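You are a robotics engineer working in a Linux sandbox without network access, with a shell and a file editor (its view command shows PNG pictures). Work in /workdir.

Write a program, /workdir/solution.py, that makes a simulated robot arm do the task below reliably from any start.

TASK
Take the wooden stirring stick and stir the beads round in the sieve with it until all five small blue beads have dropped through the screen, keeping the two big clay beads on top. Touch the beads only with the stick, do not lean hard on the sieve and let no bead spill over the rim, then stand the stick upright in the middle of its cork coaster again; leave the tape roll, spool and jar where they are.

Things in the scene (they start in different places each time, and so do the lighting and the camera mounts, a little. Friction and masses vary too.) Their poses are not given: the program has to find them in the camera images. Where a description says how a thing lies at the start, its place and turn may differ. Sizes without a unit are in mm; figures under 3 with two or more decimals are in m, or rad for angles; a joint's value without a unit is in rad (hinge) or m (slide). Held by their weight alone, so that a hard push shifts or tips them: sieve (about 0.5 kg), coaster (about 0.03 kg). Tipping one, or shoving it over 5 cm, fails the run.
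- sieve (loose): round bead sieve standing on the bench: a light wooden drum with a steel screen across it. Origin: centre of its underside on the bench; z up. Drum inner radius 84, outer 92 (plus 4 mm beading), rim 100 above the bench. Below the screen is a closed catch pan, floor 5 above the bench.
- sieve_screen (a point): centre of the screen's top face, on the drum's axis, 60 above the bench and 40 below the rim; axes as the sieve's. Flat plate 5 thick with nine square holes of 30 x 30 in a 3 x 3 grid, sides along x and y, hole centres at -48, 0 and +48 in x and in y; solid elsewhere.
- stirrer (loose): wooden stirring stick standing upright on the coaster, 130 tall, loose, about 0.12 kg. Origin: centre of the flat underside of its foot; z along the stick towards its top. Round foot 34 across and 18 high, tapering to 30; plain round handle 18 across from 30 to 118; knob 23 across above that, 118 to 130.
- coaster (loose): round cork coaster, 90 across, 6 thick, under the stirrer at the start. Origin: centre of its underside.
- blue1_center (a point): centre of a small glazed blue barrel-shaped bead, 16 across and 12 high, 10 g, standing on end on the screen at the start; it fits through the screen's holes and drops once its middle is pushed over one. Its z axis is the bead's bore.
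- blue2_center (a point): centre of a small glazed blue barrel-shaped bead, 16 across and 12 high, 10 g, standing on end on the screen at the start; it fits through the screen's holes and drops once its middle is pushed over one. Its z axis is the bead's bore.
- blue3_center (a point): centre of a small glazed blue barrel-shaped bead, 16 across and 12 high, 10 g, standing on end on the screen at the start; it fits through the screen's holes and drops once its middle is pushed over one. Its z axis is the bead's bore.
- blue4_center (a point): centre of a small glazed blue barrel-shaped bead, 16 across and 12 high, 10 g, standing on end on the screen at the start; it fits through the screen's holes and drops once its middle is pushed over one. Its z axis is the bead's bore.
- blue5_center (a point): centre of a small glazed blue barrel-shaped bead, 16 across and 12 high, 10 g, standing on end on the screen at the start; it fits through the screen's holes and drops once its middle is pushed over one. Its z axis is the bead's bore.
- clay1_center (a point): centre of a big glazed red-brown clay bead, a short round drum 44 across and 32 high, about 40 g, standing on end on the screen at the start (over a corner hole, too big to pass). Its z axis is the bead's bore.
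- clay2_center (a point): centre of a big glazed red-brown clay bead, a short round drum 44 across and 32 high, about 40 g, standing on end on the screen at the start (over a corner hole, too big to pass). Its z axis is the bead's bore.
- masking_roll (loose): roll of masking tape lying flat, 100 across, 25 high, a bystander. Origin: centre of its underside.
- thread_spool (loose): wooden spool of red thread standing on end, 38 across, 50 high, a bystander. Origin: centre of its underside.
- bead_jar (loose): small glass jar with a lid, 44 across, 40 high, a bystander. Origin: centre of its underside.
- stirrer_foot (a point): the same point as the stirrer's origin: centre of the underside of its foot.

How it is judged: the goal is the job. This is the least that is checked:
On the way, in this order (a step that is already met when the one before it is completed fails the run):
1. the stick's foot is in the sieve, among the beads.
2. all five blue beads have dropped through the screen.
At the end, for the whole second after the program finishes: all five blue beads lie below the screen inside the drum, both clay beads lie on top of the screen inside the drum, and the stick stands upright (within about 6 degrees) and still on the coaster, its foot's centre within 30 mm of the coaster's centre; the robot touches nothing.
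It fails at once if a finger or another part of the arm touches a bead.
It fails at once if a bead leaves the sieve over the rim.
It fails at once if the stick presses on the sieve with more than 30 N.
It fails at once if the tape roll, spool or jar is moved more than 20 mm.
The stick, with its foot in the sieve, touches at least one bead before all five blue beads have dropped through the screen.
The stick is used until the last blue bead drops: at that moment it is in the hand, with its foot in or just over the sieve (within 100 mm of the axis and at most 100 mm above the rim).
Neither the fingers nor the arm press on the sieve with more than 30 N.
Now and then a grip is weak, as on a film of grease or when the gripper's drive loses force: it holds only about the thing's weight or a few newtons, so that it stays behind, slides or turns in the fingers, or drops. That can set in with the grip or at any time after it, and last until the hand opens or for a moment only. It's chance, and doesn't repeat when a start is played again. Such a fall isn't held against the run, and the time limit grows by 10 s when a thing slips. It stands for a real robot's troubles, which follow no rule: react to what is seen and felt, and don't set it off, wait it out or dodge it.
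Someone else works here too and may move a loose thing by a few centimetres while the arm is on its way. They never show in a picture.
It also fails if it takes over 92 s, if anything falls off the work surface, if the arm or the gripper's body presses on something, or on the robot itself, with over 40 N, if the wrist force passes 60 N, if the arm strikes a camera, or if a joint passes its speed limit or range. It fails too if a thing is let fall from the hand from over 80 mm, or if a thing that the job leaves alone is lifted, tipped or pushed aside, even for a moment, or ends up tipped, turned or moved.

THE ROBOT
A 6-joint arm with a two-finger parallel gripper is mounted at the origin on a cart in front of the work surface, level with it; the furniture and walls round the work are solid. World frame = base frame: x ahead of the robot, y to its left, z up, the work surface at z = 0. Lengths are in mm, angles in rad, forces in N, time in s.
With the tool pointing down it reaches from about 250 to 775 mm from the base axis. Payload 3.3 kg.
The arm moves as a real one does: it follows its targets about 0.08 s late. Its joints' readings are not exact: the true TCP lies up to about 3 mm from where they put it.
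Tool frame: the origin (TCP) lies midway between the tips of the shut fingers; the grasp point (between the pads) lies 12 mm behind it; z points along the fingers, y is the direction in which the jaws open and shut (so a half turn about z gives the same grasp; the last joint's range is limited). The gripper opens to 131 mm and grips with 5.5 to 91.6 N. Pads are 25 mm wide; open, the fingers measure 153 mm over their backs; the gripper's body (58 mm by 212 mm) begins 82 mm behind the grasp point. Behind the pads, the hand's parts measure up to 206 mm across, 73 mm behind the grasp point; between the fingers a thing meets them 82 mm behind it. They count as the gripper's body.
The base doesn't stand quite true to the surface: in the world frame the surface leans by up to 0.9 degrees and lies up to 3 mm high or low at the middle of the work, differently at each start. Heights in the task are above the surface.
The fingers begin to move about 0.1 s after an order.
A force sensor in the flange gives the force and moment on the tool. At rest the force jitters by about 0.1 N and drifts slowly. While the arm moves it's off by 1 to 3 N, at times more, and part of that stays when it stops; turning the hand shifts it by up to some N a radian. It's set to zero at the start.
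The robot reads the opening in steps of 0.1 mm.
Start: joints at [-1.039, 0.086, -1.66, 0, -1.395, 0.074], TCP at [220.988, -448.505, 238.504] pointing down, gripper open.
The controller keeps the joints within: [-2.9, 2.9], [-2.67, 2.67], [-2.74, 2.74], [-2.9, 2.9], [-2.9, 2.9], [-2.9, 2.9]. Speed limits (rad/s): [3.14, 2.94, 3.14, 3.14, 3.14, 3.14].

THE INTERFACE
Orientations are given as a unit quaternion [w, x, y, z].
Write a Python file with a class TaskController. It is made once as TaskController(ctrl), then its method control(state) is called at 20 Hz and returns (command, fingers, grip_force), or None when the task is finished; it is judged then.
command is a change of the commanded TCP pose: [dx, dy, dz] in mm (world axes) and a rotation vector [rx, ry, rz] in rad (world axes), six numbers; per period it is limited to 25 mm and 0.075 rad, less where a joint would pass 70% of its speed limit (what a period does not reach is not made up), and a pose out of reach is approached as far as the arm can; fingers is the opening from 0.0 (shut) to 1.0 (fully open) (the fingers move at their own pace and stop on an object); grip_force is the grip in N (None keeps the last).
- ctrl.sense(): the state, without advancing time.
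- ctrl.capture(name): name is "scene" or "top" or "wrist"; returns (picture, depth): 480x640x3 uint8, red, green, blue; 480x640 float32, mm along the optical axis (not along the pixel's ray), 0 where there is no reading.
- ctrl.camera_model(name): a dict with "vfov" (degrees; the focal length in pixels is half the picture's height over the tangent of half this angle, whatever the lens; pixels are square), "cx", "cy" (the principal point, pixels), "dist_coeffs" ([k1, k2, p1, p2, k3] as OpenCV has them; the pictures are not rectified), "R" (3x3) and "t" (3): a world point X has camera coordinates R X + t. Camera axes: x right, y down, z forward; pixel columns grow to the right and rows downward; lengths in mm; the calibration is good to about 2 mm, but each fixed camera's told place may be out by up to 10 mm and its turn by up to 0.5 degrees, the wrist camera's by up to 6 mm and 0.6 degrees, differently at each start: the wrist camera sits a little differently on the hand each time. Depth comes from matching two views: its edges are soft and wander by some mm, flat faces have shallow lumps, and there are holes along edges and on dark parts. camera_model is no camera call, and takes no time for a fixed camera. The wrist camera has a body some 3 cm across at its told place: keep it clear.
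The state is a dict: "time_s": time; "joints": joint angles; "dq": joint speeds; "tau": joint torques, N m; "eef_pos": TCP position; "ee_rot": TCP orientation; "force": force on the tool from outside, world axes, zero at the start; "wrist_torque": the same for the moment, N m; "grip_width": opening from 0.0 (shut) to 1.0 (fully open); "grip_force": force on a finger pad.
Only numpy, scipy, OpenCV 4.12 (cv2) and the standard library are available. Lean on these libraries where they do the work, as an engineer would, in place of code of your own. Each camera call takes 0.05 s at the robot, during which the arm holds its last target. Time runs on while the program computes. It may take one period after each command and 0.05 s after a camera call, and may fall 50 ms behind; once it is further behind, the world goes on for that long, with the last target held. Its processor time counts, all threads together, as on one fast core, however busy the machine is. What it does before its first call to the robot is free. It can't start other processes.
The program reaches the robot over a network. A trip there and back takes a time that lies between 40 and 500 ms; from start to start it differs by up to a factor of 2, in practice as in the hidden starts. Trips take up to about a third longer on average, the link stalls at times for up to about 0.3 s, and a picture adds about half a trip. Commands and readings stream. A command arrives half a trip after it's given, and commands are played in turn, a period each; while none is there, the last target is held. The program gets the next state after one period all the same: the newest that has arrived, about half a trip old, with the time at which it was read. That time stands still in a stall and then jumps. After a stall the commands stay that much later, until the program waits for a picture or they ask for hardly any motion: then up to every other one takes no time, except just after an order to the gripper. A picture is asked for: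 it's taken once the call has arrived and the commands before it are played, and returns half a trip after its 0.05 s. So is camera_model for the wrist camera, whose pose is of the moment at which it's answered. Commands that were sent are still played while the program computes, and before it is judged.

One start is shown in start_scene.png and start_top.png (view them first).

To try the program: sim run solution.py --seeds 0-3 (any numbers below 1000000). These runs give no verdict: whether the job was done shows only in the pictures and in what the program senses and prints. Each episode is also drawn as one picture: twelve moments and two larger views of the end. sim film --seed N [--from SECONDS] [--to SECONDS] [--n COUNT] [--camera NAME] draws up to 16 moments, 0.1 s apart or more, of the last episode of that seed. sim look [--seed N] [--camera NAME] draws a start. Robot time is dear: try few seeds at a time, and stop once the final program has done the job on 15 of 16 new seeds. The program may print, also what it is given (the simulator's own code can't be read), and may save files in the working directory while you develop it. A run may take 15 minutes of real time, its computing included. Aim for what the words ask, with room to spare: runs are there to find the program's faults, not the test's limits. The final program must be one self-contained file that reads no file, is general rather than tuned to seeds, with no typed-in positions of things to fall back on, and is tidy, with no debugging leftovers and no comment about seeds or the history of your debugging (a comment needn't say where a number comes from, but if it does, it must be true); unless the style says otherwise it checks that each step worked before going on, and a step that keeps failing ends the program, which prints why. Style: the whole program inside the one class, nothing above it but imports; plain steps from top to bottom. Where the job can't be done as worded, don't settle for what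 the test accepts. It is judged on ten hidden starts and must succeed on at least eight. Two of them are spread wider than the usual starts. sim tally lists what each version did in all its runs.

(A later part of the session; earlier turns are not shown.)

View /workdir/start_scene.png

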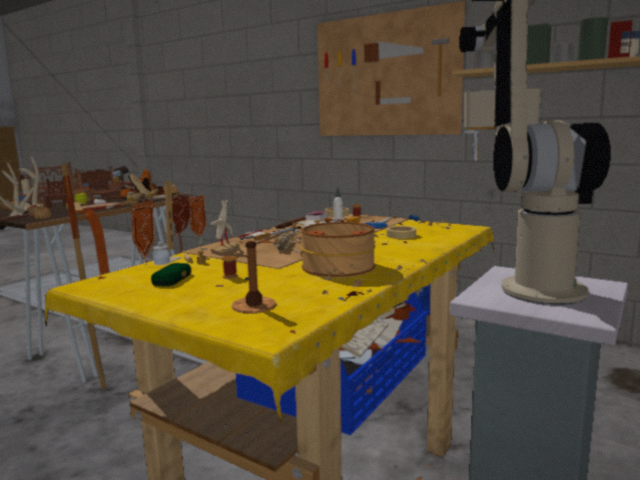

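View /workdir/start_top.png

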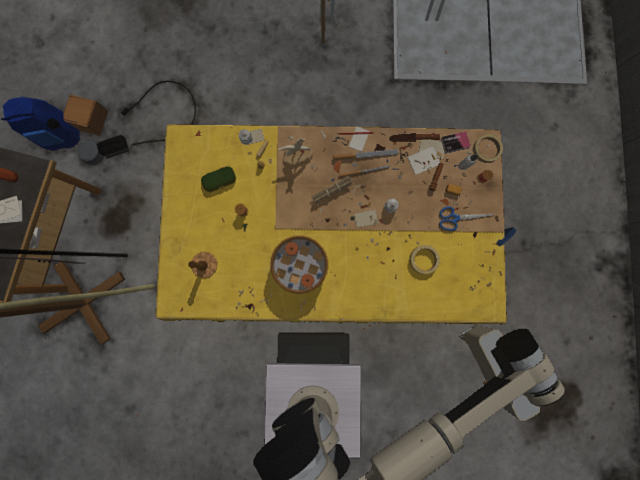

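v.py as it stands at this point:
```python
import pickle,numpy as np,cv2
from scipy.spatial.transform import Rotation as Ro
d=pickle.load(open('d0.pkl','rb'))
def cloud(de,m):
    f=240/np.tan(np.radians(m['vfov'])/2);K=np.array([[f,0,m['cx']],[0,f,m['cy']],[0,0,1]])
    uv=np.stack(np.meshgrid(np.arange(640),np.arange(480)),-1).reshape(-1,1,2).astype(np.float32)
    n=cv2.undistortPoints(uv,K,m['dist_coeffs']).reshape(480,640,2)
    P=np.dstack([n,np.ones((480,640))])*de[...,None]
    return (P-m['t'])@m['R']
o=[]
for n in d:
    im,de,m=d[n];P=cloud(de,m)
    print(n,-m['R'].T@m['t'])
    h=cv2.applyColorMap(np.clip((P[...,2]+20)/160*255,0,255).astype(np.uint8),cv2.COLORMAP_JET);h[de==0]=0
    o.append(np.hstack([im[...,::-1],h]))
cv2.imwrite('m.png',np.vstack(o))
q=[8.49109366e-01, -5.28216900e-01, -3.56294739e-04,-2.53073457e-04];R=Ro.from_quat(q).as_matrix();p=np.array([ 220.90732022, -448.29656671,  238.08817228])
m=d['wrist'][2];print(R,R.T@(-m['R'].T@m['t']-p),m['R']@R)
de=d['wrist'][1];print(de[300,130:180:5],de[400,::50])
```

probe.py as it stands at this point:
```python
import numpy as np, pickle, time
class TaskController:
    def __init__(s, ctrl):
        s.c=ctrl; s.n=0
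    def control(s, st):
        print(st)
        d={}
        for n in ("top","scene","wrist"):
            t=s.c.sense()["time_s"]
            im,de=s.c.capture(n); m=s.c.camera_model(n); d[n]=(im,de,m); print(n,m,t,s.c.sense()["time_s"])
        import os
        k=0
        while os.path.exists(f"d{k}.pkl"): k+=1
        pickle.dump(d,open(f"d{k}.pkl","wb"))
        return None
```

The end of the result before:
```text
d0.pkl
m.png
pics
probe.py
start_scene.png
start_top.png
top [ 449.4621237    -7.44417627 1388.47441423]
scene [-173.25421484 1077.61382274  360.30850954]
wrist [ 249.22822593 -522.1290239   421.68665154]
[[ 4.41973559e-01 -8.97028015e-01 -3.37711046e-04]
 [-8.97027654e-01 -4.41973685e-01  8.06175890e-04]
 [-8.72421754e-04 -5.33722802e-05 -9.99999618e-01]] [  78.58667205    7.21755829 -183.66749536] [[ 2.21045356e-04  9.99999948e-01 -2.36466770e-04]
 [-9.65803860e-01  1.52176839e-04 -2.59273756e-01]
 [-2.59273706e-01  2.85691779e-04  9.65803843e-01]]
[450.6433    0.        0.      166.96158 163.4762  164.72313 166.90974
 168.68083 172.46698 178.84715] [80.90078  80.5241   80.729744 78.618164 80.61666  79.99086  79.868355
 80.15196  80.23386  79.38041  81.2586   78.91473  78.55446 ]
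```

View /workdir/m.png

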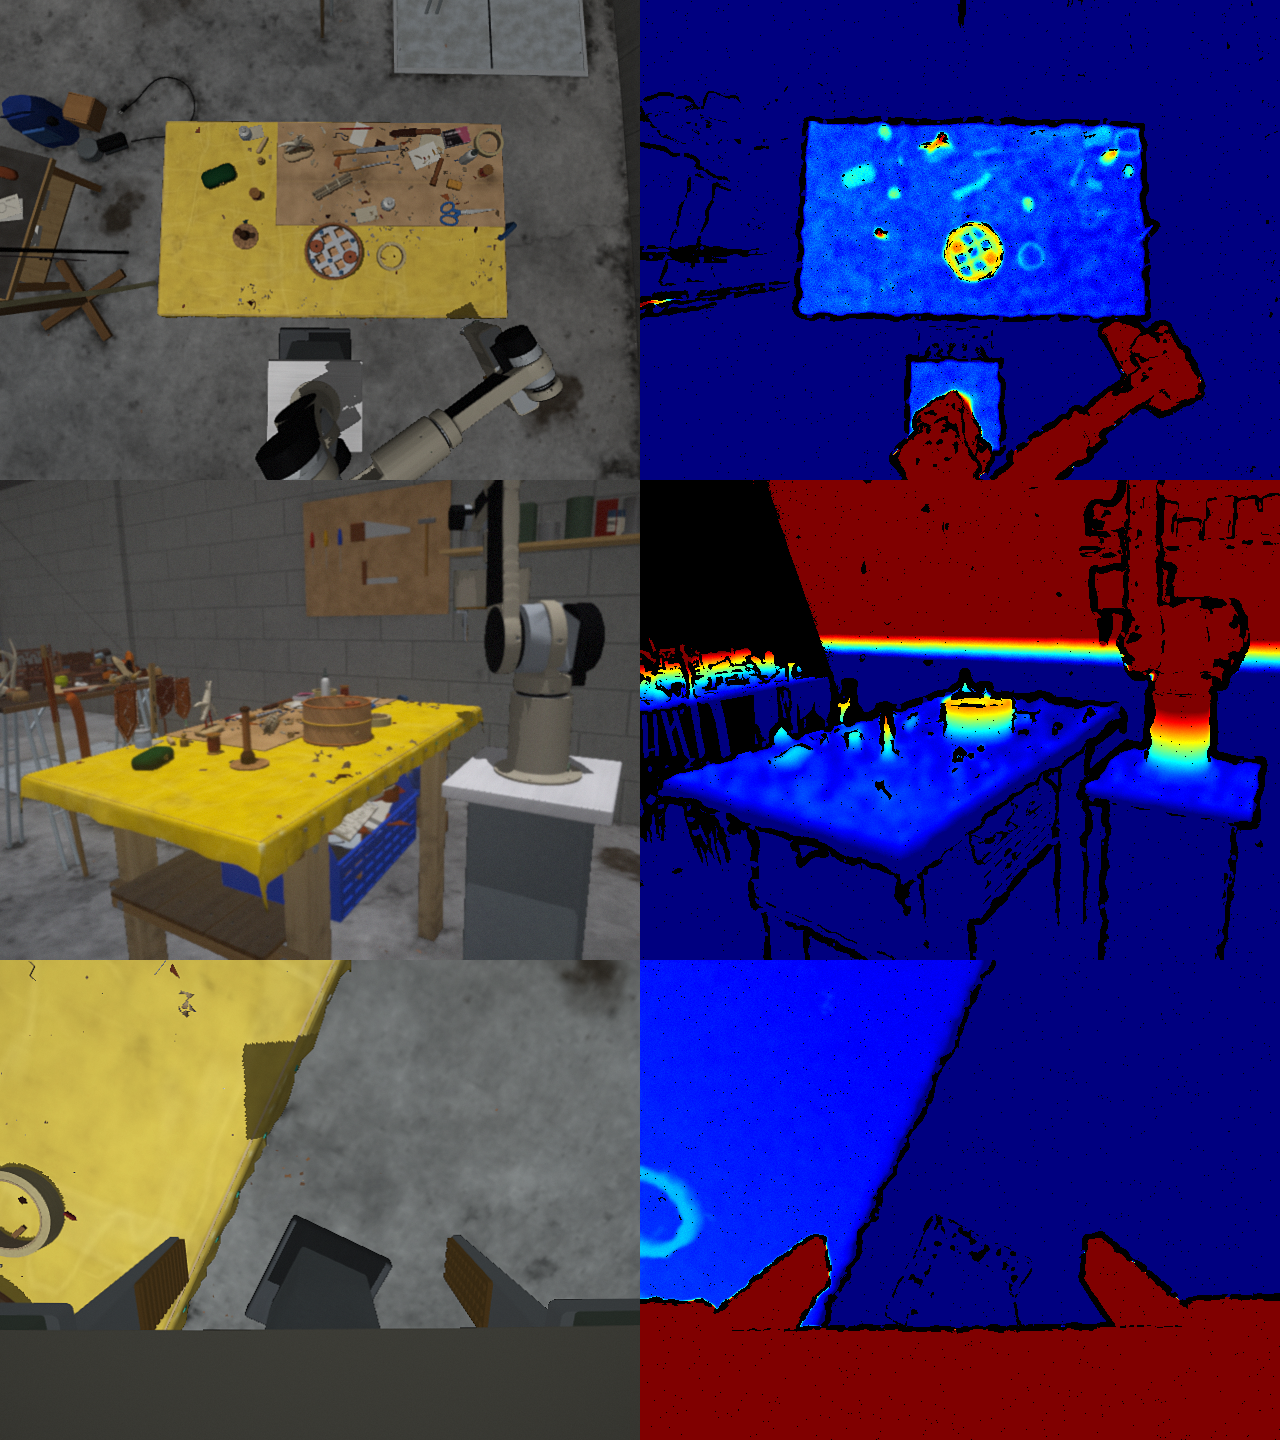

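```bash
cd /workdir; cat >> v.py <<'E'
im,de,m=d['wrist'];P=(cloud(de,m)-p)@R
ok=(de>0)&(de<230)
o=np.zeros((900,1400,3),np.uint8)+255
for (x,y,z),c in zip(P[ok],im[ok]):
    cv2.circle(o,(int(700+y*6),int(800+z*6)),1,tuple(int(v) for v in c[::-1]),-1)
for z in range(0,-130,-10): cv2.line(o,(0,800+z*6),(1400,800+z*6),(255,200,200),1);cv2.putText(o,str(z),(680,800+z*6),0,.5,0)
z=cv2.resize(im[250:390,:,::-1],(1400,306),interpolation=cv2.INTER_CUBIC)
cv2.imwrite('m.png',np.vstack([o,np.clip(z*2.,0,255).astype(np.uint8)]))
E
python3 v.py >/dev/null
```

View /workdir/m.png

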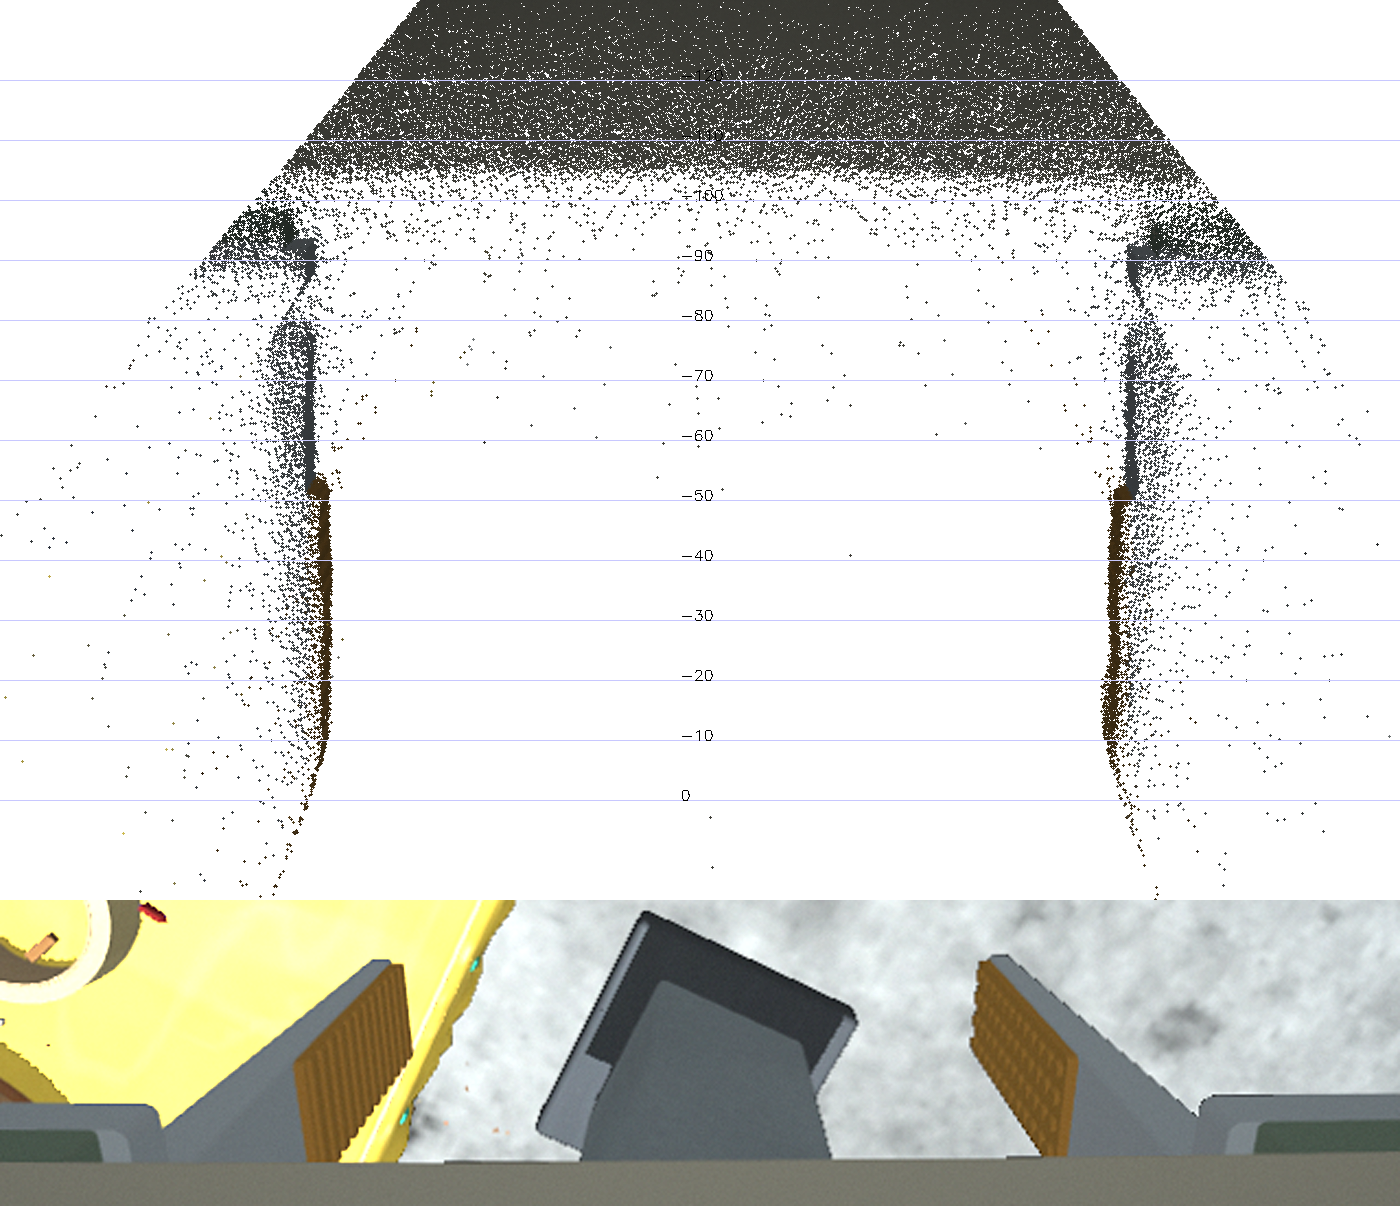

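```bash
cd /workdir; sed -i 's/print(st)/s.st=st/; s/; print(n,m,t,s.c.sense()\["time_s"\])//; s/^        import os/        d["st"]=st; print(s.c.sense()["time_s"]); import os/' probe.py; rm d0.pkl; for s in 0 1 2 3 4 5 6 7 8 9; do sim run probe.py --seeds $s | sed -n 4p; done
cat > u.py <<'E'
import pickle,numpy as np,cv2
from scipy.spatial.transform import Rotation as Ro
def cloud(de,m):
    f=240/np.tan(np.radians(m['vfov'])/2);K=np.array([[f,0,m['cx']],[0,f,m['cy']],[0,0,1]])
    uv=np.stack(np.meshgrid(np.arange(640),np.arange(480)),-1).reshape(-1,1,2).astype(np.float32)
    n=cv2.undistortPoints(uv,K,m['dist_coeffs']).reshape(480,640,2)
    P=np.dstack([n,np.ones((480,640))])*de[...,None]
    return (P-m['t'])@m['R']
E
cat > v.py <<'E'
from u import *
o=[]
for k in range(10):
    d=pickle.load(open(f'd{k}.pkl','rb'))
    im,de,m=d['top'];P=cloud(de,m)
    h=cv2.applyColorMap(np.clip((P[...,2]+20)/160*255,0,255).astype(np.uint8),cv2.COLORMAP_JET);h[de==0]=0
    o.append(np.hstack([im[110:330,140:530,::-1],h[110:330,140:530]]))
    st=d['st'];R=Ro.from_quat(np.roll(st['ee_rot'],-1)).as_matrix();p=st['eef_pos']
    im,de,m=d['wrist'];P=(cloud(de,m)-p)@R
    B=P[385:470,100:540][de[385:470,100:540]>0]
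    c=np.linalg.lstsq(np.c_[B[:,1],B[:,2]+110,np.ones(len(B))],B[:,0],rcond=None)[0]
    F=P[(de>0)&(de<230)];F=F[(F[:,2]>-42)&(F[:,2]<-18)&(abs(F[:,0])<8)]
    print(k,(R.T@(-m['R'].T@m['t']-p)).round(1),round(m['vfov'],1),c.round(3),np.median(F[F[:,1]>0,1]).round(1),np.median(F[F[:,1]<0,1]).round(1),Ro.from_matrix(m['R']@R).as_euler('xyz',True).round(2))
cv2.imwrite('m.png',np.vstack([np.hstack(o[i:i+2]) for i in range(0,10,2)]))
E
python3 v.py
```

View /workdir/m.png

```text
    0.5083
    0.4
    0.5667
    0.3667
    0.375
    0.675
    0.4167
    0.4417
    0.4583
    0.3917
0 [  78.6    7.2 -183.7] 63.9 [ 3.0000e-03 -3.0000e-02  2.4114e+01] 69.1 -62.4 [ 2.000e-02  1.503e+01 -8.999e+01]
1 [  78.6    7.2 -183.7] 63.9 [ 3.000e-03 -3.000e-02  2.507e+01] 63.1 -68.5 [ 2.000e-02  1.503e+01 -8.999e+01]
2 [  78.6    7.2 -183.7] 63.9 [-4.0000e-03 -2.5000e-02  2.2655e+01] 69.3 -64.4 [ 2.000e-02  1.502e+01 -8.999e+01]
3 [  78.6    7.2 -183.7] 63.9 [ 1.0000e-03 -3.0000e-02  2.7371e+01] 67.6 -64.7 [ 2.000e-02  1.503e+01 -8.999e+01]
4 [  78.6    7.2 -183.7] 63.9 [ 7.000e-03 -3.200e-02  2.881e+01] 66.9 -64.2 [ 2.000e-02  1.503e+01 -8.999e+01]
5 [  78.6    7.2 -183.7] 63.9 [-4.0000e-03 -2.8000e-02  3.1569e+01] 68.7 -62.6 [ 2.000e-02  1.503e+01 -8.999e+01]
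6 [  78.6    7.2 -183.7] 63.9 [ 3.0000e-03 -3.0000e-02  2.7124e+01] 69.0 -62.2 [ 2.000e-02  1.503e+01 -8.998e+01]
7 [  78.6    7.2 -183.7] 63.9 [ 6.0000e-03 -3.0000e-02  2.7023e+01] 65.8 -66.4 [ 2.000e-02  1.503e+01 -8.999e+01]
8 [  78.6    7.2 -183.7] 63.9 [-5.0000e-03 -2.7000e-02  2.6043e+01] 65.0 -66.5 [ 2.000e-02  1.503e+01 -8.998e+01]
9 [  78.6    7.2 -183.6] 63.9 [ 1.0000e-03 -2.1000e-02  2.7039e+01] 69.4 -61.5 [ 2.000e-02  1.503e+01 -8.999e+01]
```

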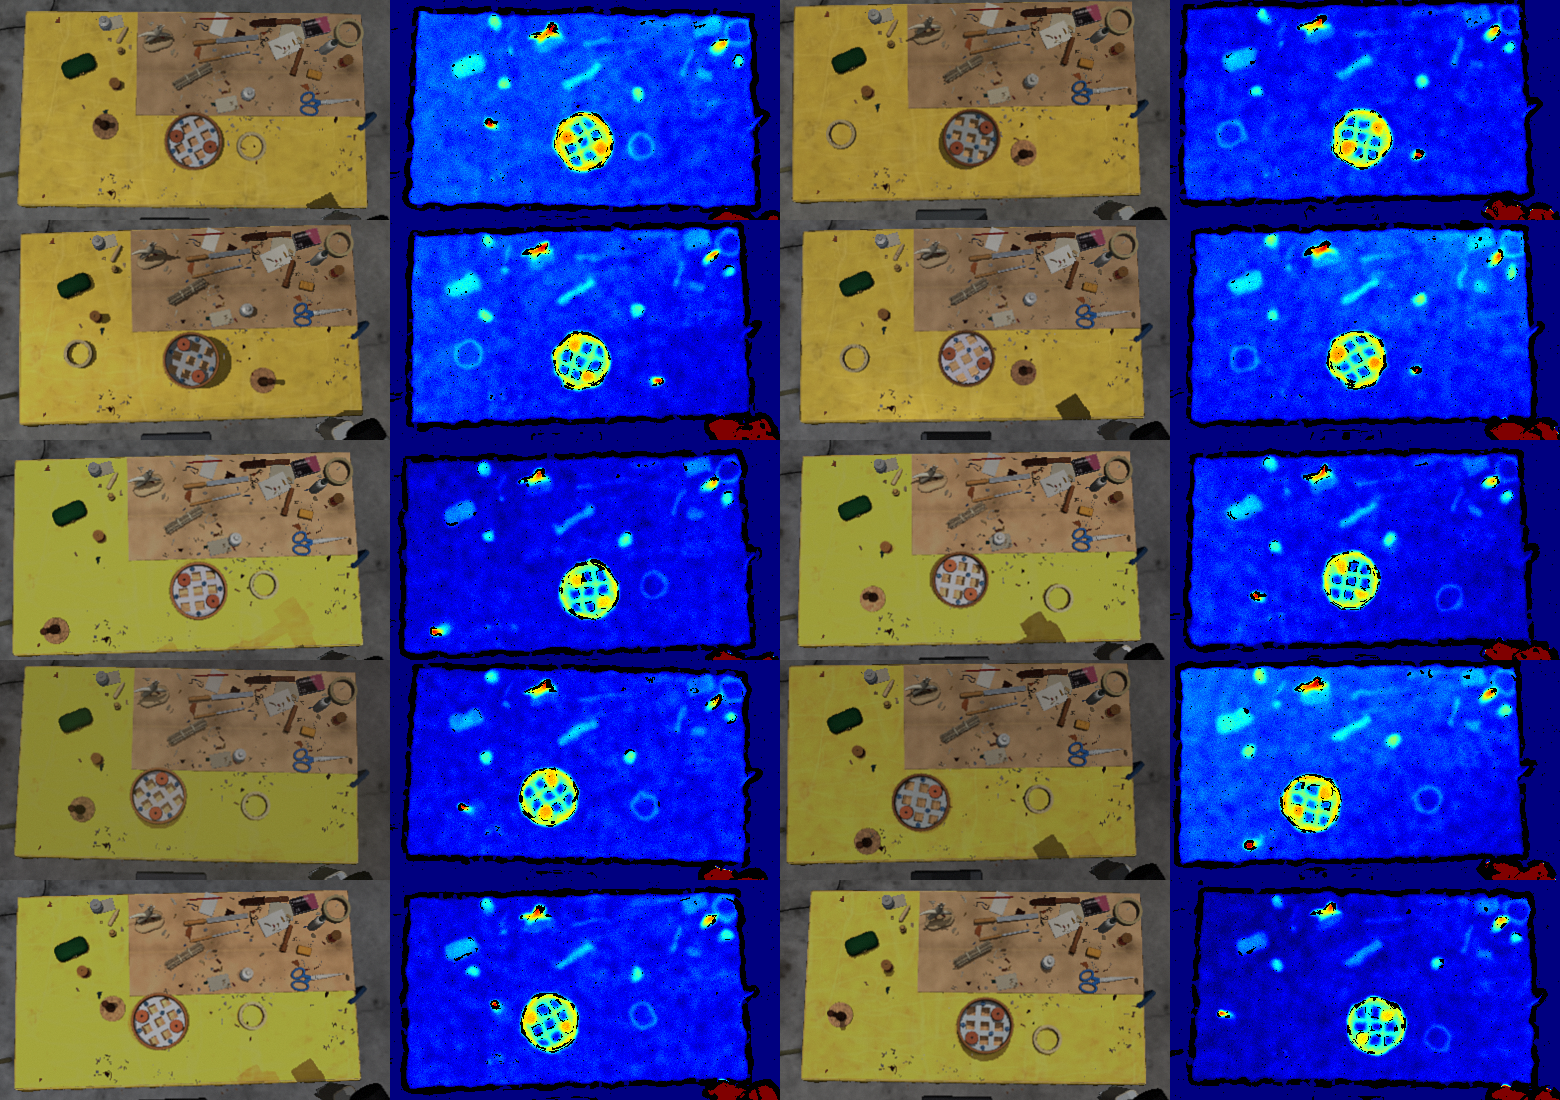

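```bash
cd /workdir; mkdir -p data; mv d?.pkl data/; cat > exp.py <<'E'
import numpy as np, pickle, cv2
from scipy import ndimage
from scipy.spatial.transform import Rotation as Ro
def cloud(de,m):
    f=240/np.tan(np.radians(m['vfov'])/2);K=np.array([[f,0,m['cx']],[0,f,m['cy']],[0,0,1]])
    uv=np.stack(np.meshgrid(np.arange(640),np.arange(480)),-1).reshape(-1,1,2).astype(np.float32)
    n=cv2.undistortPoints(uv,K,m['dist_coeffs']).reshape(480,640,2)
    P=np.dstack([n,np.ones((480,640))])*de[...,None]
    return (P-m['t'])@m['R']
class TaskController:
    def __init__(s, ctrl):
        s.c=ctrl; s.g=s.run(); s.f=1.; s.F=40; s.log=[]
    def control(s, st):
        s.st=st
        c=next(s.g,None)
        return None if c is None else (c,s.f,s.F)
    def wait(s,t):
        for _ in range(int(t*20)): yield np.zeros(6)
    def move(s,p,yaw=0,v=300):
        R=Ro.from_euler('z',yaw)*Ro.from_euler('x',np.pi); d=np.r_[np.array(p)-s.p,(R*s.R.inv()).as_rotvec()]
        n=int(max(np.linalg.norm(d[:3])/v*1.57,np.linalg.norm(d[3:])*1.57/1.2,.3)*20)+1
        for k in np.diff(.5-.5*np.cos(np.linspace(0,np.pi,n+1))): yield d*k
        s.p=np.array(p,float);s.R=R
        yield from s.wait(.5)
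        print('at',s.p.round(1),(s.st['eef_pos']-s.p).round(2),s.st['force'].round(1),round(s.st['grip_width']*131,1),s.st['time_s'])
    def look(s,tag):
        im,de=s.c.capture('wrist');m=s.c.camera_model('wrist');s.log.append((tag,im,de,m,s.c.sense()));return im,de,m
    def run(s):
        s.p=s.st['eef_pos'].copy();s.R=Ro.from_quat(np.roll(s.st['ee_rot'],-1))
        s.look('start')
        im,de=s.c.capture('top');P=cloud(de,s.c.camera_model('top'))
        ok=(de>0)&(P[...,2]>45)&(P[...,2]<170)&(P[...,0]>280)&(P[...,0]<620)&(abs(P[...,1])<500)
        L,n=ndimage.label(ndimage.binary_dilation(ok,iterations=2));a=np.bincount(L.ravel())[1:]
        sv=P[ok&(L==a.argmax()+1)][:,:2].mean(0)
        k=ok&(L!=a.argmax()+1)&(P[...,2]>80);sk=np.median(P[k][:,:2],0);print(sv,sk)
        yield from s.move([sk[0],sk[1],200])
        im,de,m=s.look('above');P=cloud(de,m)
        k=(de>0)&(np.linalg.norm(P[...,:2]-sk,axis=2)<35)&(P[...,2]>110)&(P[...,2]<150);sk=np.median(P[k][:,:2],0);top=np.percentile(P[k][:,2],80);print(sk,top)
        s.f=.5
        yield from s.move([sk[0],sk[1],150]);s.look('near')
        yield from s.move([sk[0],sk[1],top-72]);s.look('down')
        z=s.p[2]
        s.f=20/131
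        yield from s.wait(1)
        for dz in range(2,20,2):
            yield from s.move([sk[0],sk[1],z+dz])
        s.look('hang')
        s.f=0;yield from s.wait(.6)
        yield from s.move([sk[0],sk[1],200]);s.look('lift')
        yield from s.move([sv[0],sv[1],200]);s.look('sieve200')
        yield from s.move([sv[0]-45,sv[1],200]);s.look('sieve200b')
        yield from s.move([sv[0]-80,sv[1],220]);s.look('sieve220')
        yield from s.move([sv[0],sv[1],200])
        yield from s.move([sv[0],sv[1],150]);s.look('sieve150')
        pickle.dump(s.log,open('data/e.pkl','wb'))
E
sim run exp.py --seeds 2
cat > v.py <<'E'
from u import *
L=pickle.load(open('data/e.pkl','rb'))[1:]
o=[cv2.putText(l[1][...,::-1].copy(),l[0],(10,460),0,1,(255,255,255)) for l in L]
cv2.imwrite('m.png',np.vstack([np.hstack(o[i:i+3]) for i in (0,3,6)]))
o=[]
for _,im,de,m,st in L:
    P=cloud(de,m);h=cv2.applyColorMap(np.clip((P[...,2]+20)/180*255,0,255).astype(np.uint8),cv2.COLORMAP_JET);h[de==0]=0;o.append(h)
cv2.imwrite('m2.png',np.vstack([np.hstack(o[i:i+3]) for i in (0,3,6)]))
E
python3 v.py
```

View /workdir/m.png

View /workdir/m2.png

```text
seed 2: ran (23.6 s)
  peaks (forces smoothed over 0.04 s; joint_speed as a share of its limit): {'wrist_N': 3.99, 'joint_speed': 0.26}
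  printed:
    [507.11320221 -64.14358785] [ 433.32361044 -304.63435594]
    at [ 433.3 -304.6  200. ] [ 0.06 -0.01  0.68] [-0.6  0.8  0.1] 131.0 2.4333
    [ 418.08363913 -312.66718749] 128.97140062620204
    at [ 418.1 -312.7  150. ] [ 0.21 -0.06 -0.27] [0.1 0.8 0.2] 65.6 3.4917
    at [ 418.1 -312.7   57. ] [-0.01 -0.15  0.5 ] [0.4 1.2 0.6] 65.6 4.725
    at [ 418.1 -312.7   59. ] [ 0.16 -0.28  0.12] [ 0.4  1.3 -0.3] 20.0 6.8
    at [ 418.1 -312.7   61. ] [ 0.18 -0.27  0.6 ] [-0.3  1.4 -0.1] 20.0 7.6583
    at [ 418.1 -312.7   63. ] [ 0.14 -0.26  0.53] [-0.1  1.3 -0.3] 20.0 8.5
    at [ 418.1 -312.7   65. ] [ 0.15 -0.26  0.58] [ 0.2  1.  -0.4] 20.0 9.3583
    at [ 418.1 -312.7   67. ] [ 0.07 -0.22  0.44] [-0.3  1.1 -0.7] 20.0 10.2083
    at [ 418.1 -312.7   69. ] [ 0.23 -0.3   0.66] [ 0.2  1.3 -0.5] 20.0 11.05
    at [ 418.1 -312.7   71. ] [ 0.11 -0.24  0.49] [-0.1  1.3 -0.7] 20.0 11.9083
    at [ 418.1 -312.7   73. ] [ 0.13 -0.26  0.57] [ 0.1  1.1 -1. ] 20.0 12.75
    at [ 418.1 -312.7   75. ] [ 0.15 -0.26  0.53] [-0.3  1.  -1.4] 20.0 13.6083
    at [ 418.1 -312.7  200. ] [ 0.85 -0.87  2.56] [ 0.2  1.4 -1.2] 17.6 15.6167
    at [507.1 -64.1 200. ] [-0.68 -0.06  0.19] [-0.1  0.7 -1.3] 17.6 17.7333
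    at [462.1 -64.1 200. ] [ 0.81 -0.06  1.1 ] [ 0.2  1.4 -1.2] 17.6 18.825
    at [427.1 -64.1 220. ] [ 0.05 -0.27  0.34] [ 0.2  1.2 -1.1] 17.6 20.025
    at [507.1 -64.1 200. ] [-0.07 -0.62  1.01] [-0.4  1.1 -1.2] 17.6 21.1917
    at [507.1 -64.1 150. ] [-0.88 -0.16  0.39] [-0.2  0.9 -1.3] 17.6 22.0417
seed 2 drawn, picture: /workdir/pics/film_12_2.png
1 run
```

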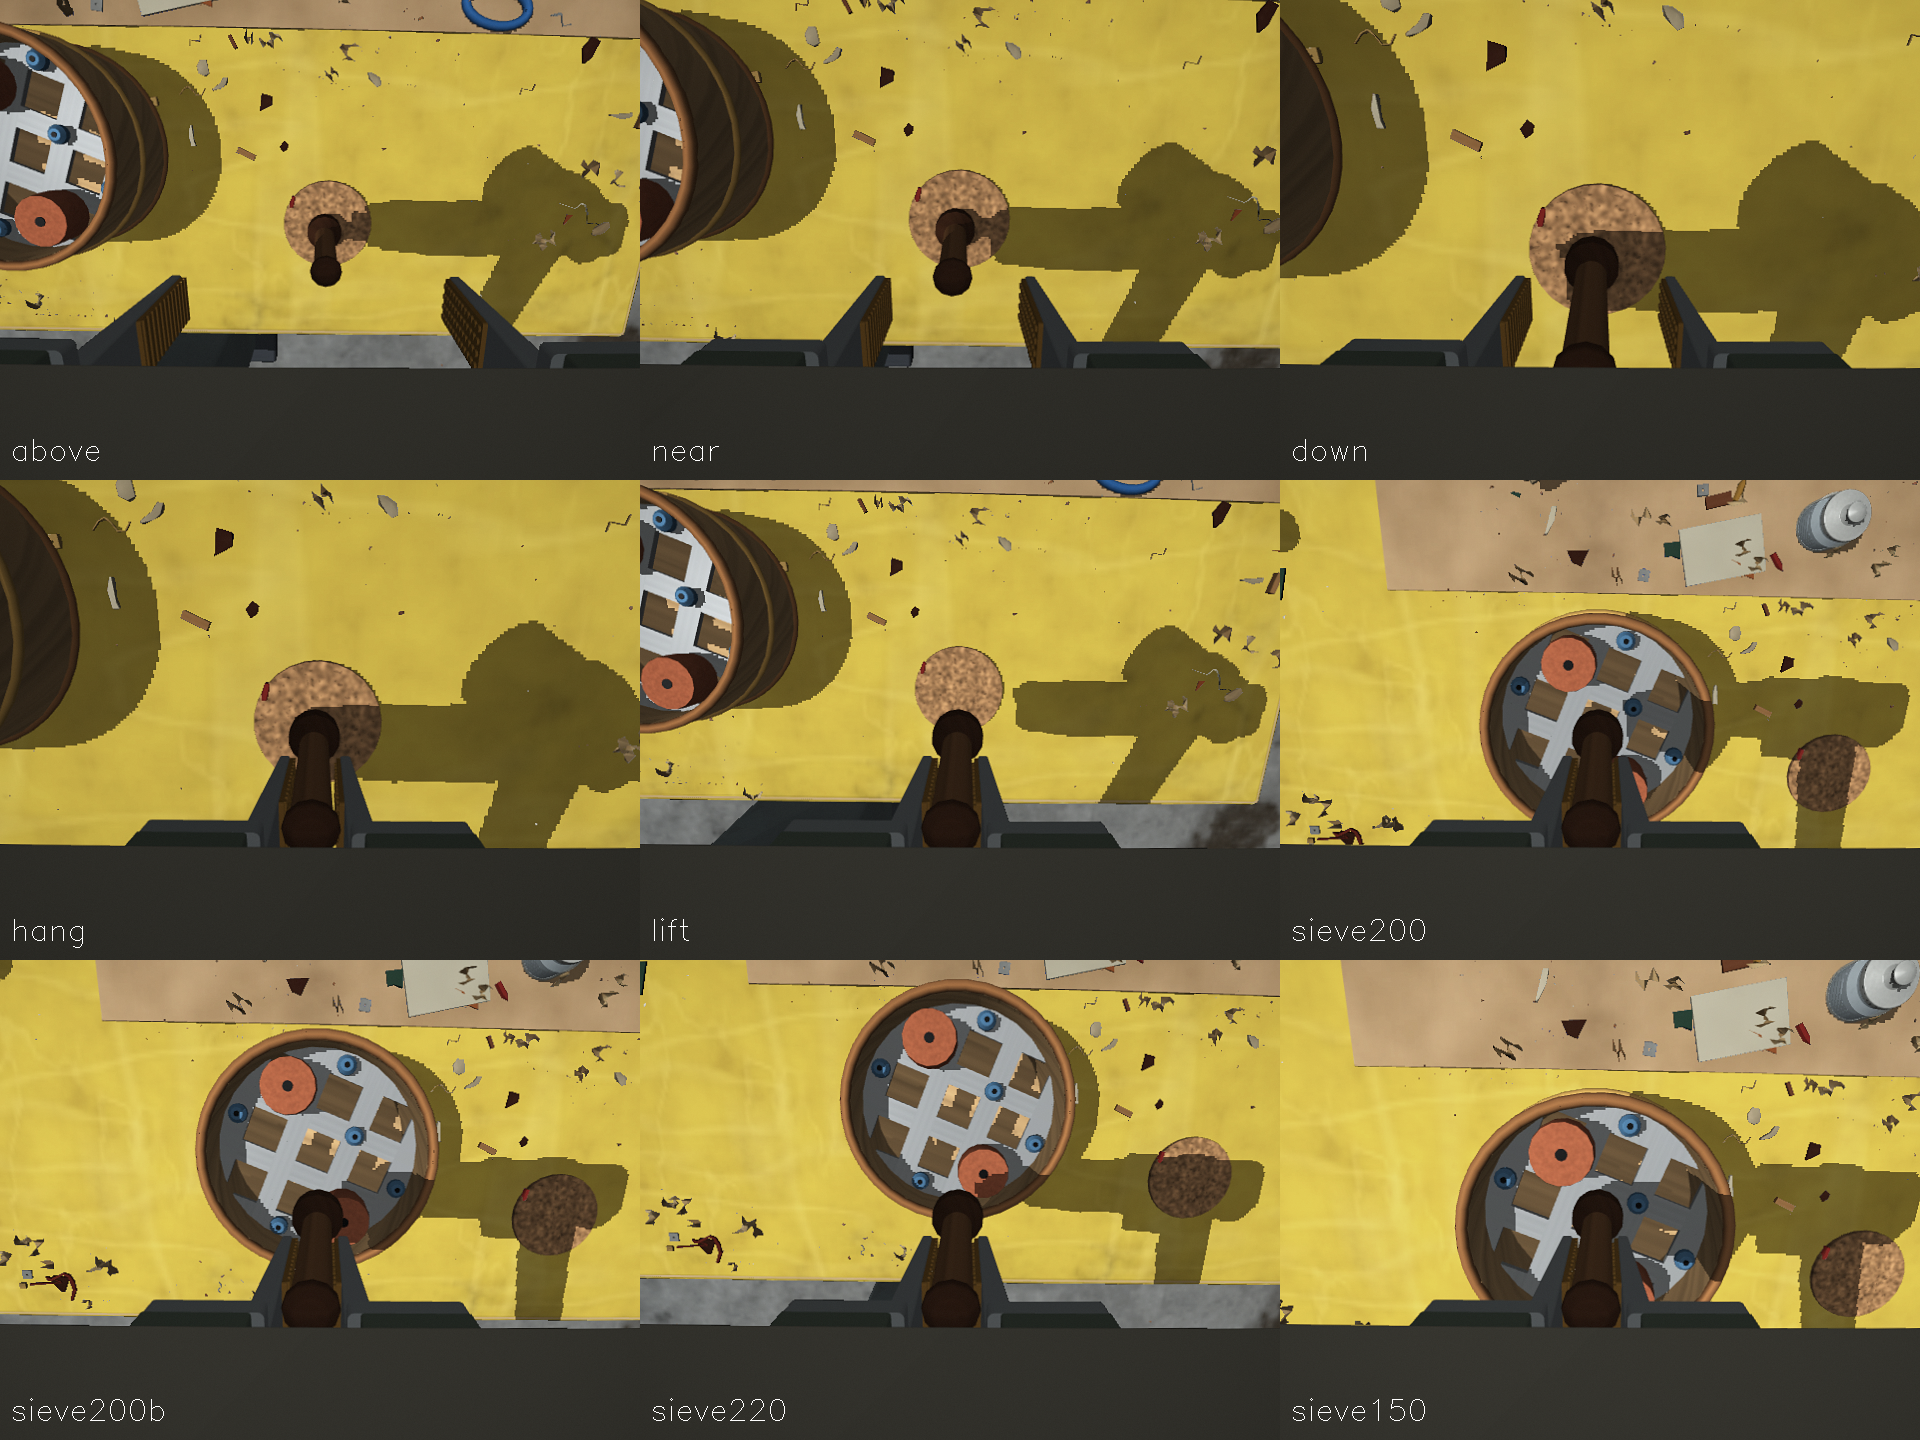

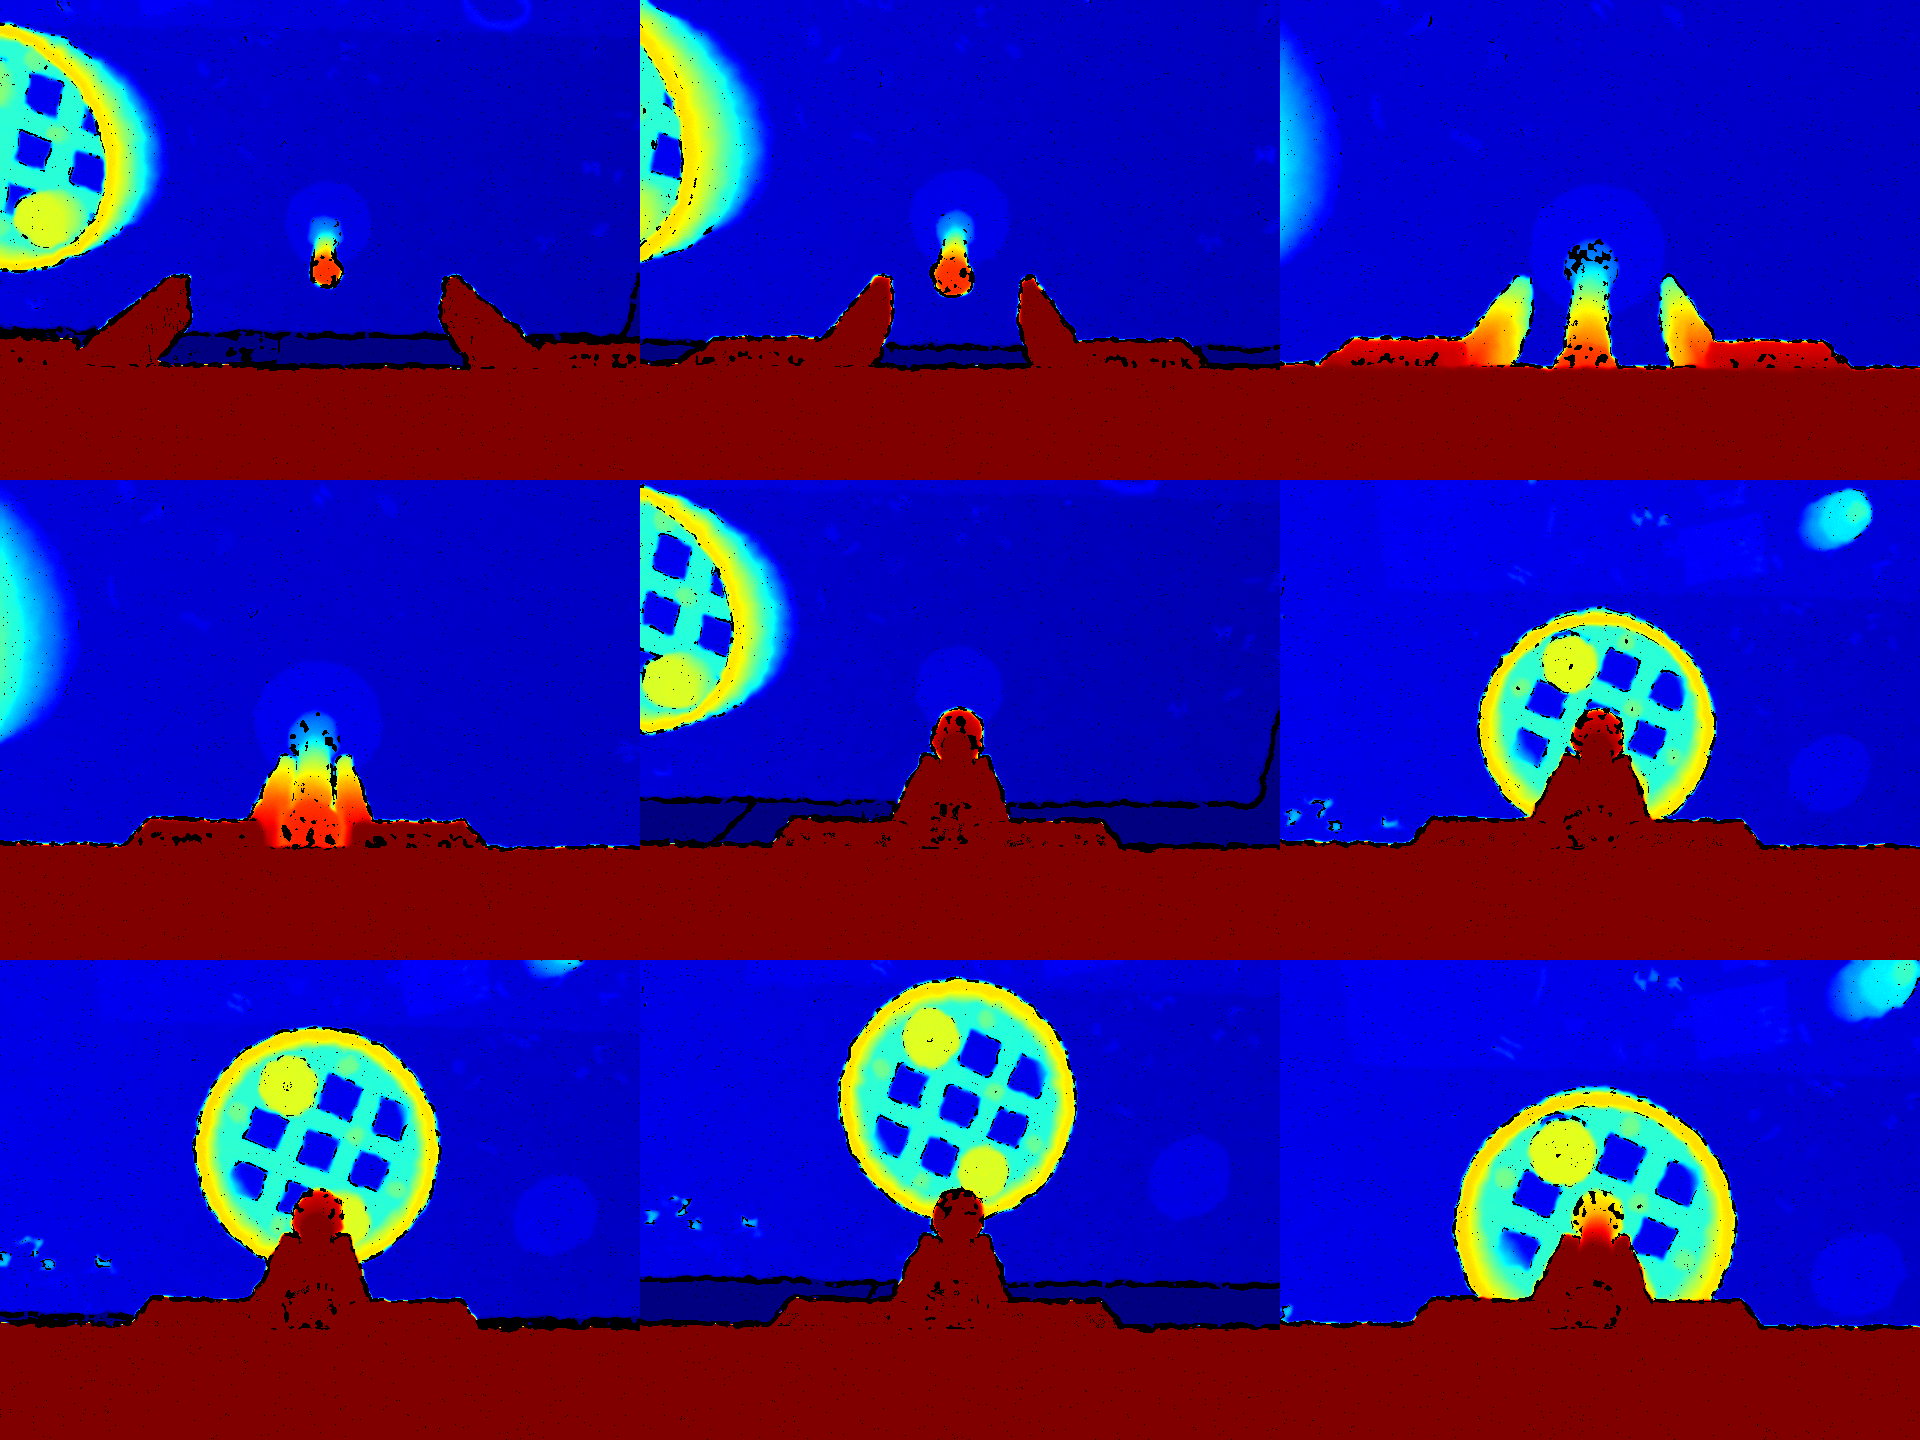

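```bash
cd /workdir; cat > v.py <<'E'
from u import *
from scipy.optimize import least_squares
L=pickle.load(open('data/e.pkl','rb'))
for tag,im,de,m,st in L[1:]:
    P=cloud(de,m);Q=P[de>0];R=Ro.from_quat(np.roll(st['ee_rot'],-1)).as_matrix();p=st['eef_pos']
    T=Q[(abs(Q[:,2])<15)&(Q[:,0]>340)][::20]
    c=least_squares(lambda c:T[:,0]*c[0]+T[:,1]*c[1]+c[2]-T[:,2],[0,0,0],loss='cauchy').x
    h=Q[:,2]-Q[:,:2]@c[:2]-c[2]
    r=np.linalg.norm(Q[:,:2]-[418,-312],axis=1)
    print(tag,'tilt',c[:2].round(4),'table@coaster',(c@[418,-312,1]).round(1),'@sieve',(c@[495,-70,1]).round(1),'coaster',np.median(Q[(r>25)&(r<36)&(h<12),2]).round(1),(R.T@(-m['R'].T@m['t']-p)).round(1))
    if 'sieve' in tag:
      for lo in (90,95):
        S=Q[(h>lo)&(h<106)&(np.linalg.norm(Q[:,:2]-[500,-66],axis=1)<115)]
        f=least_squares(lambda c:np.linalg.norm(S[:,:2]-c[:2],axis=1)-c[2],[500,-66,89],loss='cauchy',f_scale=3).x
        r=np.linalg.norm(Q[:,:2]-f[:2],axis=1);k=(r<72)&(abs(h-60)<5)
        print('   ',f.round(1),'screen',np.percentile(Q[k,2],[25,50,75]).round(1),'rim',np.percentile(h[(abs(r-90)<2)&(h>85)&(h<110)],[25,50,75]).round(1))
    if tag in('above','near'):
        k=(r<25)&(h>128)&(h<145);print('   knob',Q[k].mean(0),np.median(h[k]),k.sum())
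    if tag in('down','lift','sieve220'):
        U=(Q-p)@R
        for z in (-30,-10,10,30):
            k=(abs(U[:,2]-z)<5)&(abs(U[:,1]-2)<4)&(abs(U[:,0])<25);print('   handle',z,np.median(U[k],0).round(1),k.sum())
for k in range(10):
    d=pickle.load(open(f'data/d{k}.pkl','rb'))
    st=d['st'];R=Ro.from_quat(np.roll(st['ee_rot'],-1)).as_matrix();p=st['eef_pos']
    im,de,m=d['wrist'];P=(cloud(de,m)-p)@R
    B=P[385:470,100:540][de[385:470,100:540]>0]
    F=P[(de>0)&(de<230)];G=F[(F[:,2]>-42)&(F[:,2]<-18)&(abs(F[:,0])<8)];y=(np.median(G[G[:,1]>0,1])+np.median(G[G[:,1]<0,1]))/2
    G=F[(F[:,2]>-70)&(F[:,2]<-40)&(abs(abs(F[:,1]-y)-73)<3)]
    H=F[(abs(abs(F[:,1]-y)-85)<7)&(F[:,2]<-80)&(F[:,2]>-110)]
    row=np.median(480-((de[300:,200:420]>0)&(de[300:,200:420]<130)).sum(0))
    e=(de[300:,200:420]>130).sum(0)
    g=im[340:390,230:400].astype(float);row=340+np.abs(np.diff(g,axis=0)).sum(2).mean(1).argmax()
    print(k,np.median(B,0).round(1),'y',y.round(1),'finger x',np.percentile(G[:,0],[50,75]).round(1),'carriage',np.median(H,0).round(1),row,np.median(P[row+6,230:400],0).round(1))
im=L[1][1];print(cv2.cvtColor(im,cv2.COLOR_RGB2HSV)[[200,270,240,100,230,225],[330,326,324,400,450,355]])
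im=L[8][1];print(cv2.cvtColor(im,cv2.COLOR_RGB2HSV)[[55,104,128,220,70,140,150],[344,236,350,275,280,296,225]])
E
python3 v.py
```

```text
above tilt [0.0061 0.0109] table@coaster -7.3 @sieve -4.1 coaster -1.8 [  78.6    7.2 -183.7]
   knob [ 417.69371052 -312.791615    127.4814493 ] 135.34922394595375 484
near tilt [0.0028 0.0102] table@coaster -6.8 @sieve -4.1 coaster -1.2 [  78.6    7.2 -183.7]
   knob [ 417.37593103 -313.54516595  127.94556787] 135.3861937422531 824
down tilt [0.0024 0.0102] table@coaster -6.0 @sieve -3.3 coaster -0.5 [  78.6    7.2 -183.7]
   handle -30 [  6.6   1.9 -31. ] 191
   handle -10 [ 5.5  1.5 -9.9] 140
   handle 10 [6.5 2.5 9.2] 111
   handle 30 [ 8.5  0.8 32.4] 107
hang tilt [0.0027 0.0102] table@coaster -6.2 @sieve -3.5 coaster -0.6 [  78.6    7.2 -183.7]
lift tilt [0.0033 0.0114] table@coaster -8.0 @sieve -5.0 coaster -2.5 [  78.6    7.2 -183.7]
   handle -30 [  6.7   1.9 -30. ] 185
   handle -10 [ 6.1  2.3 -9.9] 138
   handle 10 [6.8 1.9 9.9] 92
   handle 30 [ 6.6  2.3 29.6] 74
sieve200 tilt [0.0097 0.0092] table@coaster -6.6 @sieve -3.7 coaster -1.4 [  78.6    7.2 -183.7]
    [494.3 -65.6  86.1] screen [54.6 55.4 56.2] rim [ 96.6  99.7 101.2]
    [494.5 -65.5  86.6] screen [54.6 55.4 56.2] rim [ 96.5  99.6 101.2]
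sieve200b tilt [0.0068 0.0096] table@coaster -7.0 @sieve -4.2 coaster -1.7 [  78.6    7.2 -183.7]
    [493.8 -66.6  85.8] screen [54.1 54.9 55.7] rim [ 98.  100.2 101.4]
    [493.9 -66.5  86.4] screen [54.1 54.9 55.7] rim [ 97.9 100.2 101.4]
sieve220 tilt [0.0032 0.0101] table@coaster -7.4 @sieve -4.8 coaster -2.0 [  78.6    7.2 -183.7]
    [493.4 -66.8  85.7] screen [53.8 54.6 55.4] rim [ 98.8 100.7 101.7]
    [493.3 -66.8  86.5] screen [53.8 54.6 55.4] rim [ 98.8 100.7 101.7]
   handle -30 [  6.7   1.7 -30.5] 182
   handle -10 [ 6.3  2.3 -9.6] 131
   handle 10 [ 7.   1.6 10.3] 84
   handle 30 [ 6.8  1.9 29.5] 67
sieve150 tilt [0.0105 0.0092] table@coaster -6.6 @sieve -3.6 coaster -1.1 [  78.6    7.2 -183.7]
    [495.  -66.   85.7] screen [54.9 55.6 56.4] rim [ 97.1 100.  101.3]
    [495.2 -65.8  86.1] screen [54.9 55.6 56.4] rim [ 96.6  99.7 101.2]
0 [  24.5    6.4 -122.8] y 3.4 finger x [9.3 9.5] carriage [ 21.2  84.1 -91.7] 368 [  24.     4.9 -105.3]
1 [  25.5    6.4 -123.9] y -2.7 finger x [10.1 10.5] carriage [ 22.4  80.1 -94.1] 363 [  25.     5.3 -104.8]
2 [  22.9    6.3 -121. ] y 2.5 finger x [7.7 8.1] carriage [ 19.3  82.9 -90.1] 367 [  22.5    5.  -102.7]
3 [  27.8    6.4 -126.6] y 1.4 finger x [12.5 12.8] carriage [ 24.2  83.3 -91.9] 357 [  27.3    5.1 -105.9]
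4 [  29.4    6.4 -128.4] y 1.4 finger x [14.  14.6] carriage [ 26.2  82.2 -87.7] 340 [  28.7    5.  -101. ]
5 [  32.1    6.5 -131.4] y 3.0 finger x [16.8 17.2] carriage [ 28.3  83.5 -88.2] 372 [  31.9    5.4 -117.9]
6 [  27.6    6.4 -126.3] y 3.4 finger x [12.4 12.8] carriage [ 24.1  83.7 -92.9] 364 [  27.1    5.3 -108.3]
7 [  27.5    6.4 -126.2] y -0.3 finger x [11.8 12.3] carriage [ 24.2  81.4 -91.6] 355 [  26.8    5.  -104.3]
8 [  26.4    6.4 -124.9] y -0.8 finger x [11.4 11.8] carriage [ 22.8  81.9 -93. ] 361 [  25.8    5.  -105.3]
9 [  27.4    6.4 -126. ] y 4.0 finger x [12.7 13. ] carriage [ 24.   83.9 -91.7] 358 [  27.     5.1 -105.9]
[[ 15 125 147]
 [ 11 142  36]
 [ 13 153  45]
 [ 25 165 203]
 [ 23 176  94]
 [ 15 130  88]]
[[104 128 167]
 [104 134  76]
 [104 127 166]
 [104 129 176]
 [  9 157 184]
 [ 96   7 175]
 [105  13  81]]
```

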